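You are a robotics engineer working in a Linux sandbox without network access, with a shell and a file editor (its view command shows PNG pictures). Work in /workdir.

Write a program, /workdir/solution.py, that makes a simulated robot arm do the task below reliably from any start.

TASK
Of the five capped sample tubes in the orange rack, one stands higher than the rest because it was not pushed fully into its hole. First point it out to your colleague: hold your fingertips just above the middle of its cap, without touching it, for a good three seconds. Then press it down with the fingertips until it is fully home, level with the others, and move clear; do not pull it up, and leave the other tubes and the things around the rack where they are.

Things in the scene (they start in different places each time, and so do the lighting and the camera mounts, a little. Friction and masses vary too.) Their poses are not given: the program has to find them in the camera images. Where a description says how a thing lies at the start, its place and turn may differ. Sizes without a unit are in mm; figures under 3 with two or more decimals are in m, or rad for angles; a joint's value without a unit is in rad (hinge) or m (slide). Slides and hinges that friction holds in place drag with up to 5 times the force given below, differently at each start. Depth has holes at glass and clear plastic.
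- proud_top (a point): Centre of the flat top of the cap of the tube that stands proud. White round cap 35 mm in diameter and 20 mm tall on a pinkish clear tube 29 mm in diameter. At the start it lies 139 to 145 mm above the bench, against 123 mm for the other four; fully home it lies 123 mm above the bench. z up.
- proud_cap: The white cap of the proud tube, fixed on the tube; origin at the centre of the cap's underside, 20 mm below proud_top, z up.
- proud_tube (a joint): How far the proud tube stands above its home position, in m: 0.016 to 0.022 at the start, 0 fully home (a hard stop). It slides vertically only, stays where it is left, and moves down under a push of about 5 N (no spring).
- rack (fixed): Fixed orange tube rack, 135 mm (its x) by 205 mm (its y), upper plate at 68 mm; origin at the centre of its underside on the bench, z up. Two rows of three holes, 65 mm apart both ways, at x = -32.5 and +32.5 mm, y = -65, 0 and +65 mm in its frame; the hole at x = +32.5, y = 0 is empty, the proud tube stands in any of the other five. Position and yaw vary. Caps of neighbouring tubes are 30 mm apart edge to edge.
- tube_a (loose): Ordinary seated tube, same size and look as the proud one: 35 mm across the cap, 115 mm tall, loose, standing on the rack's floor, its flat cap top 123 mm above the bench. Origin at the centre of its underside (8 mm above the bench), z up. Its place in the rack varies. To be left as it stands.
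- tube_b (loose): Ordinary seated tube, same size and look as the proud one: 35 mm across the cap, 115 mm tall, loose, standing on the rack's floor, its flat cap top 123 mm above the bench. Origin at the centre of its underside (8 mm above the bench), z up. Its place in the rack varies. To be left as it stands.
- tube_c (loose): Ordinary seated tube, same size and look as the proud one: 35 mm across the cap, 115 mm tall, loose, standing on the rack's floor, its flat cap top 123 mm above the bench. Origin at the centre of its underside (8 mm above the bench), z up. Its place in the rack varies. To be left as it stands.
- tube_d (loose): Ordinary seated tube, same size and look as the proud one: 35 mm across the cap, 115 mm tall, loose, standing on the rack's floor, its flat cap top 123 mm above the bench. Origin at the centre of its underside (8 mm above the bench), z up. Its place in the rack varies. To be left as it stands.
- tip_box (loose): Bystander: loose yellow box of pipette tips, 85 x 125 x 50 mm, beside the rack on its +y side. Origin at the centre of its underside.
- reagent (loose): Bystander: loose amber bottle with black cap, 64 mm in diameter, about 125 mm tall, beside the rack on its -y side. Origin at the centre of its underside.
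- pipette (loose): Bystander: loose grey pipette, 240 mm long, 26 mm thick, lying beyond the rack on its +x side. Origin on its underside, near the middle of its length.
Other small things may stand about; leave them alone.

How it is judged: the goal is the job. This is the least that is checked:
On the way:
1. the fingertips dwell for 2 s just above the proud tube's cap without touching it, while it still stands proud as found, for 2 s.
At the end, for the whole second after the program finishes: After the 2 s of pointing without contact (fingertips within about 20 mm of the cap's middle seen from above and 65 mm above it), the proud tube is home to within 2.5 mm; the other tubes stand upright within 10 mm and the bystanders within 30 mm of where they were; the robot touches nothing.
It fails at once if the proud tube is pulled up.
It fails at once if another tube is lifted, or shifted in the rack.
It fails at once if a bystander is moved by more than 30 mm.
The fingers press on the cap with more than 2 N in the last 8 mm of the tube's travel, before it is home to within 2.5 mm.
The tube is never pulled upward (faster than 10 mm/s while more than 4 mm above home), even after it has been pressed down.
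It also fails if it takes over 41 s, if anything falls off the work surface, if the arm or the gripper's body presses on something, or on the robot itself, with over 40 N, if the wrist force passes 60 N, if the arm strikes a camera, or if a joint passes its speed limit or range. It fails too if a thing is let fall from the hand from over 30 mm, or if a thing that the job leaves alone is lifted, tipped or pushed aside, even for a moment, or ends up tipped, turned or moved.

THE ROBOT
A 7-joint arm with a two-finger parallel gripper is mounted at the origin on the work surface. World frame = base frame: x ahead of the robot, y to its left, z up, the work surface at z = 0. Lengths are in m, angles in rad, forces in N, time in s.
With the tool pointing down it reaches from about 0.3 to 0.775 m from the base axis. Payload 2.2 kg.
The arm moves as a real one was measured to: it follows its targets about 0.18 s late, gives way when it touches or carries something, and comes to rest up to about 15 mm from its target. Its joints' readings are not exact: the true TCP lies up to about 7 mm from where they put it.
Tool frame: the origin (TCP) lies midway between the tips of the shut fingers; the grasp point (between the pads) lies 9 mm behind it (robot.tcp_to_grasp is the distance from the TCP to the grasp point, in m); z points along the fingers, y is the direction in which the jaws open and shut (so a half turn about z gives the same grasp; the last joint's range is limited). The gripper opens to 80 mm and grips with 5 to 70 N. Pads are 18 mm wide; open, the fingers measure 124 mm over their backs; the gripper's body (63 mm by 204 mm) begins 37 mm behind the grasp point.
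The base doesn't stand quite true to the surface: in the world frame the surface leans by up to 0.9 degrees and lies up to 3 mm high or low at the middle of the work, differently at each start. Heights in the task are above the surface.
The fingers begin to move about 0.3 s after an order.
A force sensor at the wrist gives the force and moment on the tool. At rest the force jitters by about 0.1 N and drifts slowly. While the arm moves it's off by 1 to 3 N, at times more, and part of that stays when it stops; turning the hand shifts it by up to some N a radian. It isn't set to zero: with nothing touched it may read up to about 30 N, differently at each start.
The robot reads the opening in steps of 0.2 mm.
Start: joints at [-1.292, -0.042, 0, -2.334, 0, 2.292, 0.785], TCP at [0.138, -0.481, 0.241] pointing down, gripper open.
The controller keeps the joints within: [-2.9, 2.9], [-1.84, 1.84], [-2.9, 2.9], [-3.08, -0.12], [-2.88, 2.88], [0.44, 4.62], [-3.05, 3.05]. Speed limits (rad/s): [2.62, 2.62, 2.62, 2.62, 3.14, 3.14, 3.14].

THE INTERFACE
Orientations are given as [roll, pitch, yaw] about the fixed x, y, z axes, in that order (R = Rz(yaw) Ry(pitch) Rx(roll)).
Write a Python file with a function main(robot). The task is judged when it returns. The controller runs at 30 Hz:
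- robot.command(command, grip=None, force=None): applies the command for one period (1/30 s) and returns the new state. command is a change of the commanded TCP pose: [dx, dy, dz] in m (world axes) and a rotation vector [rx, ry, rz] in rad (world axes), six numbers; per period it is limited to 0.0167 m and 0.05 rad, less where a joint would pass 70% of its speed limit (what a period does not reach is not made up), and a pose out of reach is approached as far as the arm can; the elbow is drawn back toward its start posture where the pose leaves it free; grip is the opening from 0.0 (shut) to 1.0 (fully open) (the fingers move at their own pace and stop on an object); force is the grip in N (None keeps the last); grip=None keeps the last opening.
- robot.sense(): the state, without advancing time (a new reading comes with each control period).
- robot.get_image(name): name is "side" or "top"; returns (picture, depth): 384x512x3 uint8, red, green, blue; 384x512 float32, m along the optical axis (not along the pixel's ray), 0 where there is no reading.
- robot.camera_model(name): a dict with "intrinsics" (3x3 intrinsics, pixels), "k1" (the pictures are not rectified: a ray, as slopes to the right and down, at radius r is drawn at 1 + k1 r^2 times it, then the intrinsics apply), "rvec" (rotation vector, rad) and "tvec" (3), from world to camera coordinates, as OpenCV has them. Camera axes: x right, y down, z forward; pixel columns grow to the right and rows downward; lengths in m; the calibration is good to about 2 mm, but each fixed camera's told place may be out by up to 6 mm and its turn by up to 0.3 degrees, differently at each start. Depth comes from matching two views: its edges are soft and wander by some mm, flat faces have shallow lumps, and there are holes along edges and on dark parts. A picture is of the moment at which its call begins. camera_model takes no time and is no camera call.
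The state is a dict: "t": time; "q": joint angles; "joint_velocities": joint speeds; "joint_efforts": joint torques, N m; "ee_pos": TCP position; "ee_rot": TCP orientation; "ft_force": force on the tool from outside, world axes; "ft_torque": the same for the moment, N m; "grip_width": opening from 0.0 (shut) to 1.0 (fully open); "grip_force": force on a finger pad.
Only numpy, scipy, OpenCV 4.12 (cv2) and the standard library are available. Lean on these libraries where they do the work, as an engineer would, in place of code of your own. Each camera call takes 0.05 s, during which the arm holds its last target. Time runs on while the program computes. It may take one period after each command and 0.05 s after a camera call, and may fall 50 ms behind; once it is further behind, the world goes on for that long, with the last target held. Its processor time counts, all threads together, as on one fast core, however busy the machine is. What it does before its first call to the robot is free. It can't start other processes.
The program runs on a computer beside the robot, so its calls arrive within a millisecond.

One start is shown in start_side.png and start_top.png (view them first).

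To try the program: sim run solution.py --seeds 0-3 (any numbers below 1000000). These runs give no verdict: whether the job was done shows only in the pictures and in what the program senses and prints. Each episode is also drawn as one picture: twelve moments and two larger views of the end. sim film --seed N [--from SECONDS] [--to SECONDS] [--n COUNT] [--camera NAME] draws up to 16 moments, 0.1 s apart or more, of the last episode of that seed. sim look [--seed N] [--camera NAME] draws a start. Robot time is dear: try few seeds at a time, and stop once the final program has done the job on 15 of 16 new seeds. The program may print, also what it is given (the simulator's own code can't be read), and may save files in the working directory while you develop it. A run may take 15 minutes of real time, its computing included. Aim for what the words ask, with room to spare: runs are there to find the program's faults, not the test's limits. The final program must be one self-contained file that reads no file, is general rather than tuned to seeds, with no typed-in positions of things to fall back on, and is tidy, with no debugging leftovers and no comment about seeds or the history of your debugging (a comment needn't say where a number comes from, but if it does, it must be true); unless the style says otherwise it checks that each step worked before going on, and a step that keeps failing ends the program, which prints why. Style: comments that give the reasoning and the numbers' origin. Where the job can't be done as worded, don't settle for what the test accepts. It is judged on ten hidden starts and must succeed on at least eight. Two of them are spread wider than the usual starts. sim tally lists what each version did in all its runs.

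View /workdir/start_side.png

View /workdir/start_top.png

```bash
cd /workdir; ls -la; sim --help; sim run --help; sim look --help; nproc; python3 -c "import matplotlib; print(matplotlib.__version__)"
```

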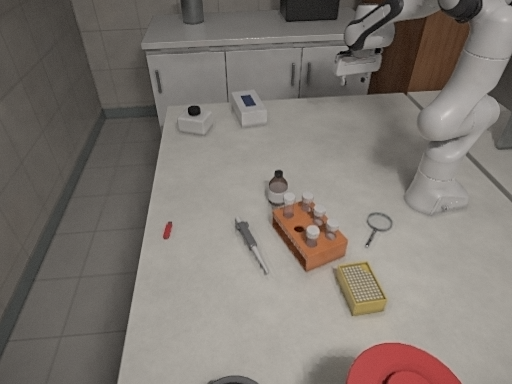

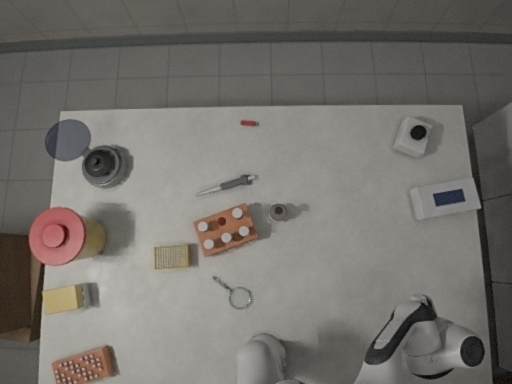

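```text
total 476
drwxr-xr-x  3 agent agent   4096 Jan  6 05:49 .
drwxr-xr-x 23 root  root    4096 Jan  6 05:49 ..
drwxr-xr-x  2 agent agent   4096 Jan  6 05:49 pics
-rw-r--r--  1 agent agent 238872 Jan  1  1970 start_side.png
-rw-r--r--  1 agent agent 233113 Jan  1  1970 start_top.png
usage: sim [-h] {run,look,film,tally} ...

positional arguments:
  {run,look,film,tally}

options:
  -h, --help            show this help message and exit
usage: sim run [-h] [--seeds SEEDS] [--film] program

positional arguments:
  program

options:
  -h, --help     show this help message and exit
  --seeds SEEDS
  --film
usage: sim look [-h] [--seed SEED] [--camera CAMERA]

options:
  -h, --help       show this help message and exit
  --seed SEED
  --camera CAMERA
4
Traceback (most recent call last):
  File "<string>", line 1, in <module>
    import matplotlib; print(matplotlib.__version__)
    ^^^^^^^^^^^^^^^^^
ModuleNotFoundError: No module named 'matplotlib'
```

```bash
cd /workdir; mkdir -p dev; cat > dev/grab.py <<'E'
import numpy as np, pickle, time
def main(robot):
    d={'s':robot.sense(),'t2g':robot.tcp_to_grasp}
    for n in ('top','side'):
        d[n]=[robot.get_image(n) for _ in range(4)]
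        d[n+'_m']=robot.camera_model(n)
    print(d['s'],d['top_m'],d['side_m'])
    pickle.dump(d,open('/workdir/dev/g_%d.pkl'%int(abs(d['top_m']['tvec'][0])*1e6),'wb'))
E
sim run dev/grab.py --seeds 0-5; ls dev pics
```

```text
seed 0: ran (1.7 s)
  peaks (forces smoothed over 0.04 s; joint_speed as a share of its limit): {'wrist_N': 0.07, 'joint_speed': 0.0}
  printed:
    {'t': 0.0, 'q': array([-1.29211225e+00, -4.30718198e-02,  1.55712002e-04, -2.33378035e+00,
           -4.61054854e-08,  2.29234925e+00,  7.85423157e-01]), 'joint_velocities': array([-9.40316050e-04,  5.59576337e-05, -7.29015639e-04,  2.68574689e-04,
            5.81305249e-04,  1.19461330e-03,  9.10772948e-05]), 'joint_efforts': array([ -0.06855337, -26.29457613,  -0.09863734,  20.65527973,
             0.46799865,   2.24957185,   0.14609192]), 'ee_pos': array([ 0.13769826, -0.4809628 ,  0.24205431]), 'ee_rot': array([ 3.14158596e+00, -1.64071478e-03, -1.29198279e+00]), 'ft_force': array([  3.83591131,   7.41884036, -12.42950553]), 'ft_torque': array([ 0.24757641, -0.00286358,  0.07209541]), 'grip_force': 0.0, 'grip_width': 0.9999503105590062} {'intrinsics': array([[350.53399902,   0.        , 261.50678637],
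           [  0.        , 350.53399902, 183.54706655],
           [  0.        ,   0.        ,   1.        ]]), 'k1': -0.07254093081068148, 'rvec': array([ 2.13674443, -2.09129445,  0.2024814 ]), 'tvec': array([-0.02147909,  0.61220048,  1.25942869])} {'intrinsics': array([[363.03541666,   0.        , 249.35340945],
           [  0.        , 363.03541666, 185.02327077],
           [  0.        ,   0.        ,   1.        ]]), 'k1': -0.01411237871885673, 'rvec': array([ 0.10627533,  2.83218075, -1.28607657]), 'tvec': array([0.60577203, 0.05836094, 1.25566179])}
seed 1: ran (1.7 s)
  peaks (forces smoothed over 0.04 s; joint_speed as a share of its limit): {'wrist_N': 0.08, 'joint_speed': 0.0}
  printed:
    {'t': 0.0, 'q': array([-1.29209737e+00, -4.30634658e-02,  1.02807174e-04, -2.33379705e+00,
            4.16975026e-06,  2.29238632e+00,  7.85393725e-01]), 'joint_velocities': array([-0.00079942, -0.00056434,  0.00075493,  0.00022681,  0.00034039,
            0.0009263 ,  0.00039734]), 'joint_efforts': array([  0.32481558, -26.40597222,   0.30947348,  20.60736678,
             0.46843297,   2.24240675,   0.14545048]), 'ee_pos': array([ 0.13768077, -0.48096834,  0.24204621]), 'ee_rot': array([ 3.14159136e+00, -1.65273659e-03, -1.29199412e+00]), 'ft_force': array([ 1.11755728, -7.03964362, -3.20422698]), 'ft_torque': array([ 0.02134346, -0.01770853,  0.02394225]), 'grip_force': 0.0, 'grip_width': 0.9999503105590062} {'intrinsics': array([[350.53399902,   0.        , 261.50678637],
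           [  0.        , 350.53399902, 183.54706655],
           [  0.        ,   0.        ,   1.        ]]), 'k1': -0.07254093081068148, 'rvec': array([ 2.00283069, -2.24152634,  0.21733085]), 'tvec': array([0.05307663, 0.61416294, 1.24269623])} {'intrinsics': array([[363.03541666,   0.        , 249.35340945],
           [  0.        , 363.03541666, 185.02327077],
           [  0.        ,   0.        ,   1.        ]]), 'k1': -0.01411237871885673, 'rvec': array([ 0.14965371,  2.79266791, -1.30102553]), 'tvec': array([0.58654657, 0.0573106 , 1.27206179])}
seed 2: ran (1.7 s)
  peaks (forces smoothed over 0.04 s; joint_speed as a share of its limit): {'wrist_N': 0.07, 'joint_speed': 0.0}
  printed:
    {'t': 0.0, 'q': array([-1.29207735e+00, -4.30564325e-02,  1.59539636e-04, -2.33378110e+00,
           -1.19267304e-05,  2.29240092e+00,  7.85403462e-01]), 'joint_velocities': array([ 5.99551069e-04,  2.31307696e-04,  7.43290403e-04, -1.11190307e-03,
            3.78566327e-04,  9.34115843e-05,  1.53533597e-04]), 'joint_efforts': array([ -0.16212652, -26.26674904,  -0.20472417,  20.66722512,
             0.4724637 ,   2.252478  ,   0.1361016 ]), 'ee_pos': array([ 0.1377183 , -0.48096706,  0.24205086]), 'ee_rot': array([ 3.14157683e+00, -1.67625628e-03, -1.29191652e+00]), 'ft_force': array([ -0.28638796,  -2.70963591, -10.65789592]), 'ft_torque': array([ 0.04971021, -0.15882612,  0.03725639]), 'grip_force': 0.0, 'grip_width': 0.9999503105590062} {'intrinsics': array([[350.53399902,   0.        , 261.50678637],
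           [  0.        , 350.53399902, 183.54706655],
           [  0.        ,   0.        ,   1.        ]]), 'k1': -0.07254093081068148, 'rvec': array([ 2.24201584, -1.95438837,  0.18926533]), 'tvec': array([-0.06438652,  0.60336449,  1.23797707])} {'intrinsics': array([[363.03541666,   0.        , 249.35340945],
           [  0.        , 363.03541666, 185.02327077],
           [  0.        ,   0.        ,   1.        ]]), 'k1': -0.01411237871885673, 'rvec': array([ 0.08724637,  2.8228083 , -1.28719672]), 'tvec': array([0.59980069, 0.0694695 , 1.26376561])}
seed 3: ran (1.7 s)
  peaks (forces smoothed over 0.04 s; joint_speed as a share of its limit): {'wrist_N': 0.09, 'joint_speed': 0.0}
  printed:
    {'t': 0.0, 'q': array([-1.29209171e+00, -4.30649899e-02,  1.93083916e-04, -2.33378414e+00,
            2.41028969e-05,  2.29237823e+00,  7.85408384e-01]), 'joint_velocities': array([ 1.84085768e-04,  6.43872026e-04, -1.72371818e-04, -4.17407098e-04,
            8.04982811e-05,  3.07399541e-06, -1.79136128e-04]), 'joint_efforts': array([ -0.41985911, -26.46723305,  -0.47820272,  20.5580355 ,
             0.47256672,   2.24271253,   0.14930322]), 'ee_pos': array([ 0.13772957, -0.48095817,  0.24205182]), 'ee_rot': array([-3.14158283e+00, -1.65907701e-03, -1.29192610e+00]), 'ft_force': array([ 3.49171506, -0.0288984 ,  0.29706   ]), 'ft_torque': array([-0.00597316, -0.04937459,  0.02178042]), 'grip_force': 0.0, 'grip_width': 0.9999503105590062} {'intrinsics': array([[350.53399902,   0.        , 261.50678637],
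           [  0.        , 350.53399902, 183.54706655],
           [  0.        ,   0.        ,   1.        ]]), 'k1': -0.07254093081068148, 'rvec': array([ 2.140791  , -2.11056546,  0.17844029]), 'tvec': array([-0.02222538,  0.5907467 ,  1.27917357])} {'intrinsics': array([[363.03541666,   0.        , 249.35340945],
           [  0.        , 363.03541666, 185.02327077],
           [  0.        ,   0.        ,   1.        ]]), 'k1': -0.01411237871885673, 'rvec': array([ 0.1437036 ,  2.82799892, -1.27689816]), 'tvec': array([0.58992997, 0.02076791, 1.2664453 ])}
seed 4: ran (1.7 s)
  peaks (forces smoothed over 0.04 s; joint_speed as a share of its limit): {'wrist_N': 0.12, 'joint_speed': 0.0}
  printed:
    {'t': 0.0, 'q': array([-1.29209399e+00, -4.30647323e-02,  1.08215808e-04, -2.33377400e+00,
            7.23706206e-06,  2.29237643e+00,  7.85376216e-01]), 'joint_velocities': array([-2.77726142e-04, -4.11713106e-04, -6.12123181e-04, -3.92598776e-04,
           -5.27424309e-05, -5.68292964e-04, -1.77891522e-05]), 'joint_efforts': array([  0.24965576, -26.4845709 ,   0.21717268,  20.56885484,
             0.4580823 ,   2.2473874 ,   0.1332106 ]), 'ee_pos': array([ 0.13768732, -0.48097416,  0.24205591]), 'ee_rot': array([-3.14159191e+00, -1.66715894e-03, -1.29196986e+00]), 'ft_force': array([-8.67324159, -0.7118958 , -2.63129484]), 'ft_torque': array([-0.02882299,  0.2343641 ,  0.08393253]), 'grip_force': 0.0, 'grip_width': 0.9999503105590062} {'intrinsics': array([[350.53399902,   0.        , 261.50678637],
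           [  0.        , 350.53399902, 183.54706655],
           [  0.        ,   0.        ,   1.        ]]), 'k1': -0.07254093081068148, 'rvec': array([ 2.09287192, -2.15052327,  0.201981  ]), 'tvec': array([-3.34284480e-04,  6.31102973e-01,  1.26694695e+00])} {'intrinsics': array([[363.03541666,   0.        , 249.35340945],
           [  0.        , 363.03541666, 185.02327077],
           [  0.        ,   0.        ,   1.        ]]), 'k1': -0.01411237871885673, 'rvec': array([ 0.0824604 ,  2.83225566, -1.30333845]), 'tvec': array([0.61999068, 0.0537193 , 1.25095083])}
seed 5: ran (1.7 s)
  peaks (forces smoothed over 0.04 s; joint_speed as a share of its limit): {'wrist_N': 0.1, 'joint_speed': 0.0}
  printed:
    {'t': 0.0, 'q': array([-1.29209077e+00, -4.30696475e-02,  1.42656559e-04, -2.33380483e+00,
            1.01871935e-05,  2.29236241e+00,  7.85371665e-01]), 'joint_velocities': array([-0.00041993, -0.00078541,  0.00017888, -0.00025804,  0.00070182,
           -0.00028102, -0.00079791]), 'joint_efforts': array([ -0.10010753, -26.20483944,  -0.13748266,  20.68810473,
             0.4666415 ,   2.25547364,   0.14991113]), 'ee_pos': array([ 0.13770139, -0.48095425,  0.24204383]), 'ee_rot': array([-3.14159118e+00, -1.62722746e-03, -1.29192962e+00]), 'ft_force': array([ 1.71689926, -8.73303506, -1.70062384]), 'ft_torque': array([-0.58445111, -0.05479991, -0.28846387]), 'grip_force': 0.0, 'grip_width': 0.9999503105590062} {'intrinsics': array([[350.53399902,   0.        , 261.50678637],
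           [  0.        , 350.53399902, 183.54706655],
           [  0.        ,   0.        ,   1.        ]]), 'k1': -0.07254093081068148, 'rvec': array([ 2.110589  , -2.12669625,  0.19412179]), 'tvec': array([-0.01393398,  0.6073941 ,  1.27330493])} {'intrinsics': array([[363.03541666,   0.        , 249.35340945],
           [  0.        , 363.03541666, 185.02327077],
           [  0.        ,   0.        ,   1.        ]]), 'k1': -0.01411237871885673, 'rvec': array([ 0.16865754,  2.83187607, -1.26510176]), 'tvec': array([0.58600878, 0.03732584, 1.27440145])}
6 run
dev:
g_13933.pkl
g_21479.pkl
g_22225.pkl
g_334.pkl
g_53076.pkl
g_64386.pkl
grab.py

pics:
```

```bash
cd /workdir; cat > dev/v.py <<'E'
import numpy as np, pickle, cv2, glob
files=['21479','53076','64386','22225','334','13933']
def cloud(depth,m):
    K=m['intrinsics'];h,w=depth.shape
    uv=np.stack(np.meshgrid(np.arange(w),np.arange(h)),-1).reshape(-1,1,2).astype(np.float64)
    n=cv2.undistortPoints(uv,K,np.array([m['k1'],0,0,0])).reshape(h,w,2)
    P=np.dstack([n,np.ones((h,w))])*depth[...,None]
    R=cv2.Rodrigues(m['rvec'])[0]
    return (P-m['tvec'])@R
if __name__=='__main__':
  for cam in('top','side'):
    rows=[]
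    for f in files:
        d=pickle.load(open(f'dev/g_{f}.pkl','rb'))
        im,dp=d[cam][0];m=d[cam+'_m']
        R=cv2.Rodrigues(m['rvec'])[0];print(cam,-R.T@m['tvec'], np.std([x[1] for x in d[cam]],0)[200:250,200:300].mean())
        P=cloud(dp,m)
        hsv=cv2.cvtColor(im,cv2.COLOR_RGB2HSV)
        o=(hsv[...,0]>4)&(hsv[...,0]<16)&(hsv[...,1]>110)&(P[...,0]>.3)&(abs(P[...,1])<.35)&(dp>0)&(P[...,2]>0.02)&(P[...,2]<.09)
        v,u=np.median(np.argwhere(o),0).astype(int)
        sl=np.s_[v-50:v+46,u-48:u+48]
        def cm(P,dp):
            z=cv2.applyColorMap(np.clip(P[...,2]/.16*255,0,255).astype(np.uint8),cv2.COLORMAP_TURBO);z[dp==0]=0;return z
        dp2=d[cam][1][1]
        rows.append(cv2.resize(np.vstack([im[sl][...,::-1],cm(P,dp)[sl],cm(cloud(dp2,m),dp2)[sl]]),None,fx=3.4,fy=3.4,interpolation=cv2.INTER_NEAREST))
    cv2.imwrite(f'dev/{cam}.png',np.hstack(rows))
E
python3 dev/v.py
```

View /workdir/dev/top.png

View /workdir/dev/side.png

```text
top [ 0.35294693 -0.02038278  1.35514738] 0.03059372
top [0.36854163 0.01270403 1.33728188] 0.023508336
top [ 0.34623787 -0.03094565  1.33414514] 0.039689478
top [ 0.35834361 -0.02646387  1.36258951] 0.022551328
top [ 0.38063487 -0.01396755  1.36321959] 0.029337225
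top [ 0.35617359 -0.02693867  1.36485965] 0.012610175
side [0.67005079 0.85960539 0.87129948] 0.025650948
side [0.69693656 0.86498801 0.85529981] 0.038022894
side [0.66900412 0.866144   0.87402429] 0.0289289
side [0.67450289 0.87366387 0.85679033] 0.026701266
side [0.67037936 0.87803142 0.85545574] 0.026574602
side [0.67649648 0.85249069 0.88572609] 0.05127389
```

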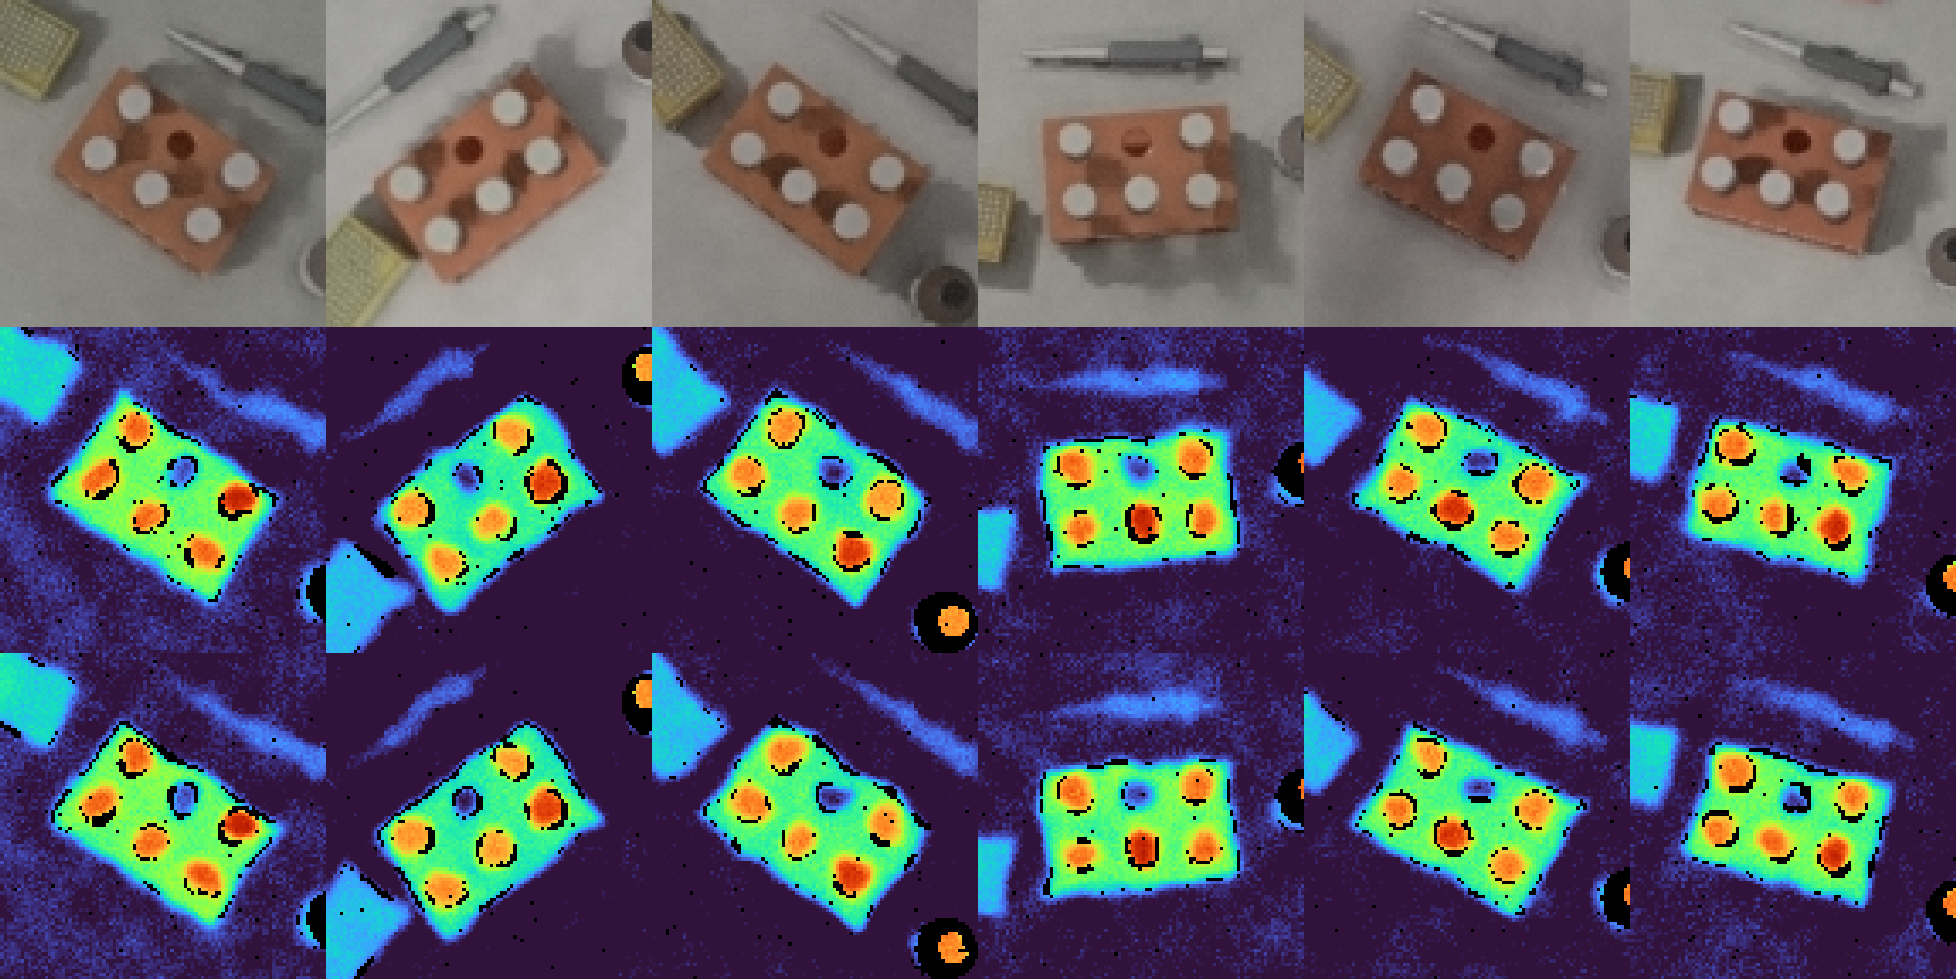

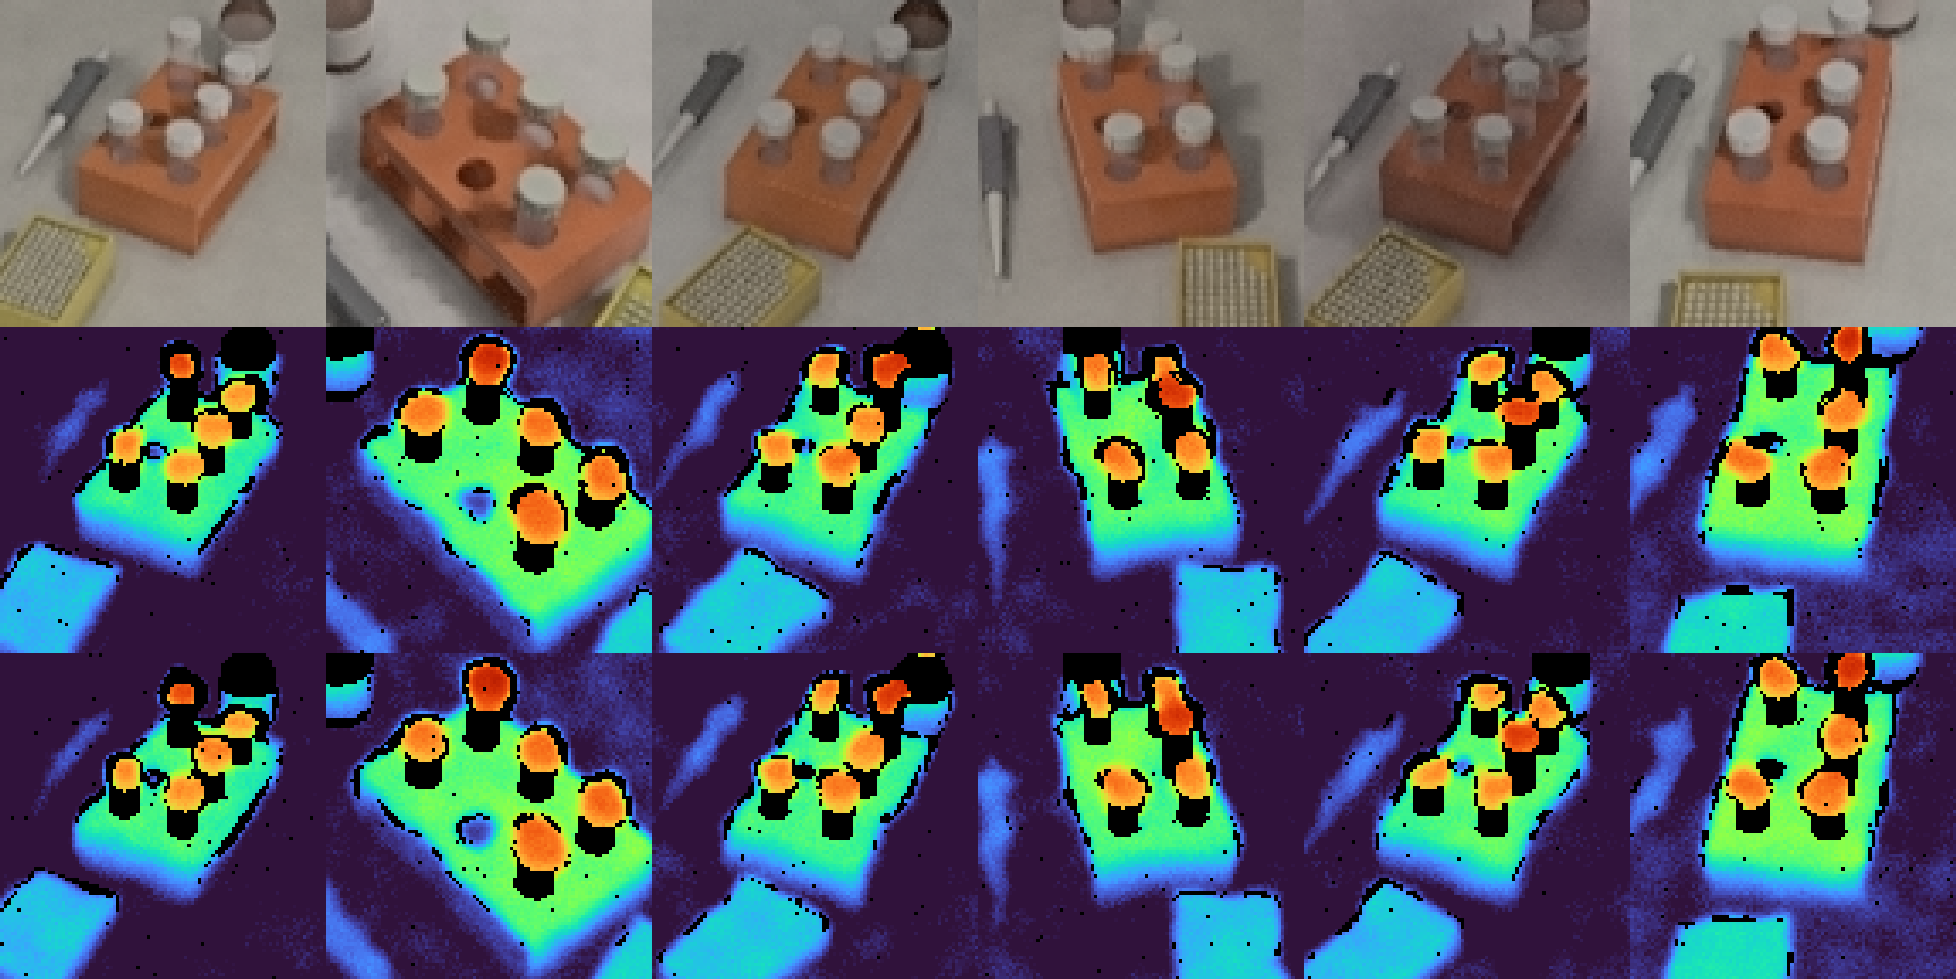

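```bash
cd /workdir; cat > dev/p1.py <<'E'
import itertools
import cv2
import numpy as np
from scipy.spatial.transform import Rotation

SEATED=0.123
HOLES=np.array([[-1,-2],[-1,0],[-1,2],[1,-2],[1,2]])*0.0325
class Camera:
    def __init__(s,robot,name):
        s.robot,s.name=robot,name
        m=robot.camera_model(name); s.m=m
        s.R=cv2.Rodrigues(np.asarray(m['rvec'],float))[0]
        s.pos=-s.R.T@m['tvec']
        uv=np.mgrid[:512,:384].T.reshape(-1,1,2).astype(np.float32)
        n=cv2.undistortPoints(uv,m['intrinsics'],np.array([m['k1'],0,0,0])).reshape(384,512,2)
        s.rays=(np.dstack([n,np.ones((384,512))])@s.R).astype(np.float32)
    def fuse(s,shots):
        rgb=np.mean([a for a,_ in shots],0,dtype=np.float32).astype(np.uint8)
        d=np.stack([b for _,b in shots]);c=(d>0).sum(0)
        depth=np.where(c>len(shots)/2,d.sum(0)/np.maximum(c,1),np.nan)
        return rgb,s.pos+s.rays*depth[...,None]
    def look(s,n): return s.fuse([s.robot.get_image(s.name) for _ in range(n)])
    def px(s,p):
        return cv2.projectPoints(np.asarray(p,float).reshape(-1,3),s.m['rvec'],s.m['tvec'],s.m['intrinsics'],np.array([s.m['k1'],0,0,0]))[0].reshape(-1,2)
def bench(P):
    p=P[::4,::4].reshape(-1,3)
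    p=p[(abs(p[:,2])<.03)&(p[:,0]>.2)&(p[:,0]<.85)&(abs(p[:,1])<.45)]
    A=np.c_[p[:,:2],np.ones(len(p))];k=np.ones(len(p),bool)
    for tol in(.012,.006,.004,.004):
        c=np.linalg.lstsq(A[k],p[k,2],rcond=None)[0];k=abs(A@c-p[:,2])<tol
    return c
def caps(rgb,P):
    c=bench(P);h=P[...,2]-P[...,:2]@c[:2]-c[2]
    hsv=cv2.cvtColor(rgb,cv2.COLOR_RGB2HSV)
    m=(h>.1)&(h<.165)&(hsv[...,1]<70)&(np.hypot(P[...,0],P[...,1])>.2)&(np.hypot(P[...,0],P[...,1])<.85)
    n,lab,st,ce=cv2.connectedComponentsWithStats(m.astype(np.uint8),connectivity=4)
    out=[]
    for i in range(1,n):
        if 25<st[i,4]<160:
            p=P[lab==i];xy=p[:,:2].mean(0);k=np.hypot(*(p[:,:2]-xy).T)<.009
            if k.sum()>3: out.append([*xy,np.median(p[k,2]),np.median(h[lab==i][k]),st[i,4]])
    return np.array(out),c
if __name__=='__main__':
    import pickle
    np.set_printoptions(precision=1,suppress=True)
    for f in ['21479','53076','64386','22225','334','13933']:
        d=pickle.load(open(f'dev/g_{f}.pkl','rb'))
        class R:
            def camera_model(s,n):return d[n+'_m']
        for n in('top','side'):
            C=Camera(R(),n);o,c=caps(*C.fuse(d[n]));print(f,n,c*1000);print(o[np.argsort(o[:,1])]*[1e3,1e3,1e3,1e3,1])
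E
python3 dev/p1.py
```

```text
21479 top [-2.6  8.2  4.7]
[[ 416.  -303.7  122.9  121.8   52. ]
 [ 506.8 -190.4  143.7  141.8   66. ]
 [ 453.1 -155.4  126.1  123.8   69. ]
 [ 488.9  -98.9  123.3  120.7   59. ]
 [ 579.6  -84.   125.8  123.2   64. ]
 [ 528.6  -45.8  123.9  120.9   61. ]
 [ 359.9  623.6  147.4  138.6   38. ]]
21479 side [-5.2 11.5 -0.7]
[[ 510.3 -183.8  133.1  138.7   43. ]
 [ 453.4 -154.2  114.4  119.3   66. ]
 [ 487.8  -99.8  117.   121.4   82. ]
 [ 577.3  -79.5  117.1  121.7   64. ]
 [ 523.4  -44.8  115.1  119.    84. ]]
53076 top [-13.9   3.5  -1.8]
[[598.2  79.5 116.4 126.3  56. ]
 [489.9 195.5 134.8 142.8  79. ]
 [546.5 228.6 113.1 121.6  67. ]
 [456.6 252.7 114.  121.3  66. ]
 [421.5 307.4 116.2 122.8  72. ]
 [478.  338.9 114.8 122.1  74. ]
 [350.  634.7 129.3 133.8  44. ]]
53076 side [-15.1   2.1   7.8]
[[-467.2 -277.7  144.6  130.3  159. ]
 [ 601.7   77.4  118.9  120.    44. ]
 [ 492.6  191.9  142.6  141.8  112. ]
 [ 548.7  224.5  120.2  120.2  118. ]
 [ 459.6  248.2  123.5  122.1   86. ]
 [ 426.4  303.5  123.8  121.9  120. ]]
64386 top [ 3.9 11.6 -5.8]
[[ 405.5 -188.6  116.9  123.2   63. ]
 [ 521.  -106.1  115.9  120.9   71. ]
 [ 462.9  -76.2  137.2  142.1   79. ]
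 [ 492.4  -19.9  117.9  122.    66. ]
 [ 582.6    7.5  119.1  122.5   76. ]
 [ 524.6   38.6  118.8  122.2   74. ]
 [ 477.6  618.9  135.2  131.9   43. ]]
64386 side [ 7.  14.8 -6.8]
[[ 523.5 -100.5  117.3  121.8   61. ]
 [ 465.   -69.5  136.8  141.4   72. ]
 [ 494.7  -12.6  118.3  121.8   93. ]
 [ 582.1   16.5  117.9  120.4   71. ]
 [ 526.5   45.4  121.1  123.7  102. ]]
22225 top [13.1 -0.2 -6.1]
[[ 596.9 -203.3  123.9  122.1   53. ]
 [ 534.5  -88.8  123.5  122.6   55. ]
 [ 600.   -80.   122.1  120.4   61. ]
 [ 530.5  -24.4  144.6  143.9   67. ]
 [ 522.7   41.   123.   122.3   62. ]
 [ 589.6   48.9  123.3  121.7   71. ]]
22225 side [ 15.5   2.6 -10.6]
[[-465.3 -276.2  108.4  126.9  128. ]
 [ 605.   -72.4  120.3  121.8   60. ]
 [ 537.2  -29.3  134.1  136.4  118. ]
 [ 530.2   52.6  118.7  120.9   88. ]
 [ 594.1   60.7  122.   123.1   91. ]]
334 top [-9.3 -0.1  2.7]
[[ 477.6 -202.5  121.3  123.1   58. ]
 [ 571.   -98.7  119.4  121.9   74. ]
 [ 513.6  -66.9  119.4  121.5   67. ]
 [ 543.4  -10.7  137.8  140.1   68. ]
 [ 632.5   13.4  116.5  119.7   67. ]
 [ 574.7   44.4  119.9  122.5   66. ]
 [ 484.6  628.6  126.3  128.2   32. ]]
334 side [-10.8   0.4   5. ]
[[570.8 -96.6 118.7 119.9  63. ]
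 [517.1 -64.2 117.5 118.2  62. ]
 [547.7  -4.4 136.4 137.4  69. ]
 [632.9  17.  116.7 118.6  71. ]
 [576.3  43.4 118.5 119.7  88. ]]
13933 top [ 0.4 12.5 -2.2]
[[541.8 -62.5 120.  122.7  53. ]
 [658.6  51.1 120.1 121.3  60. ]
 [596.7  67.4 140.7 141.9  77. ]
 [610.2 133.4 122.7 122.9  56. ]
 [690.7 176.9 121.1 120.8  74. ]
 [624.9 192.8 120.5 120.   57. ]
 [234.9 683.6 110.3 103.8 106. ]]
13933 side [ 1.6 18.9 -2.5]
[[542.2 -58.  115.3 117.9  31. ]
 [661.3  57.8 123.5 123.7  96. ]
 [598.4  72.8 140.9 141.   72. ]
 [611.7 137.7 121.5 120.3 100. ]
 [694.4 183.1 123.  120.8 109. ]
 [630.  199.3 122.  119.7 127. ]]
```

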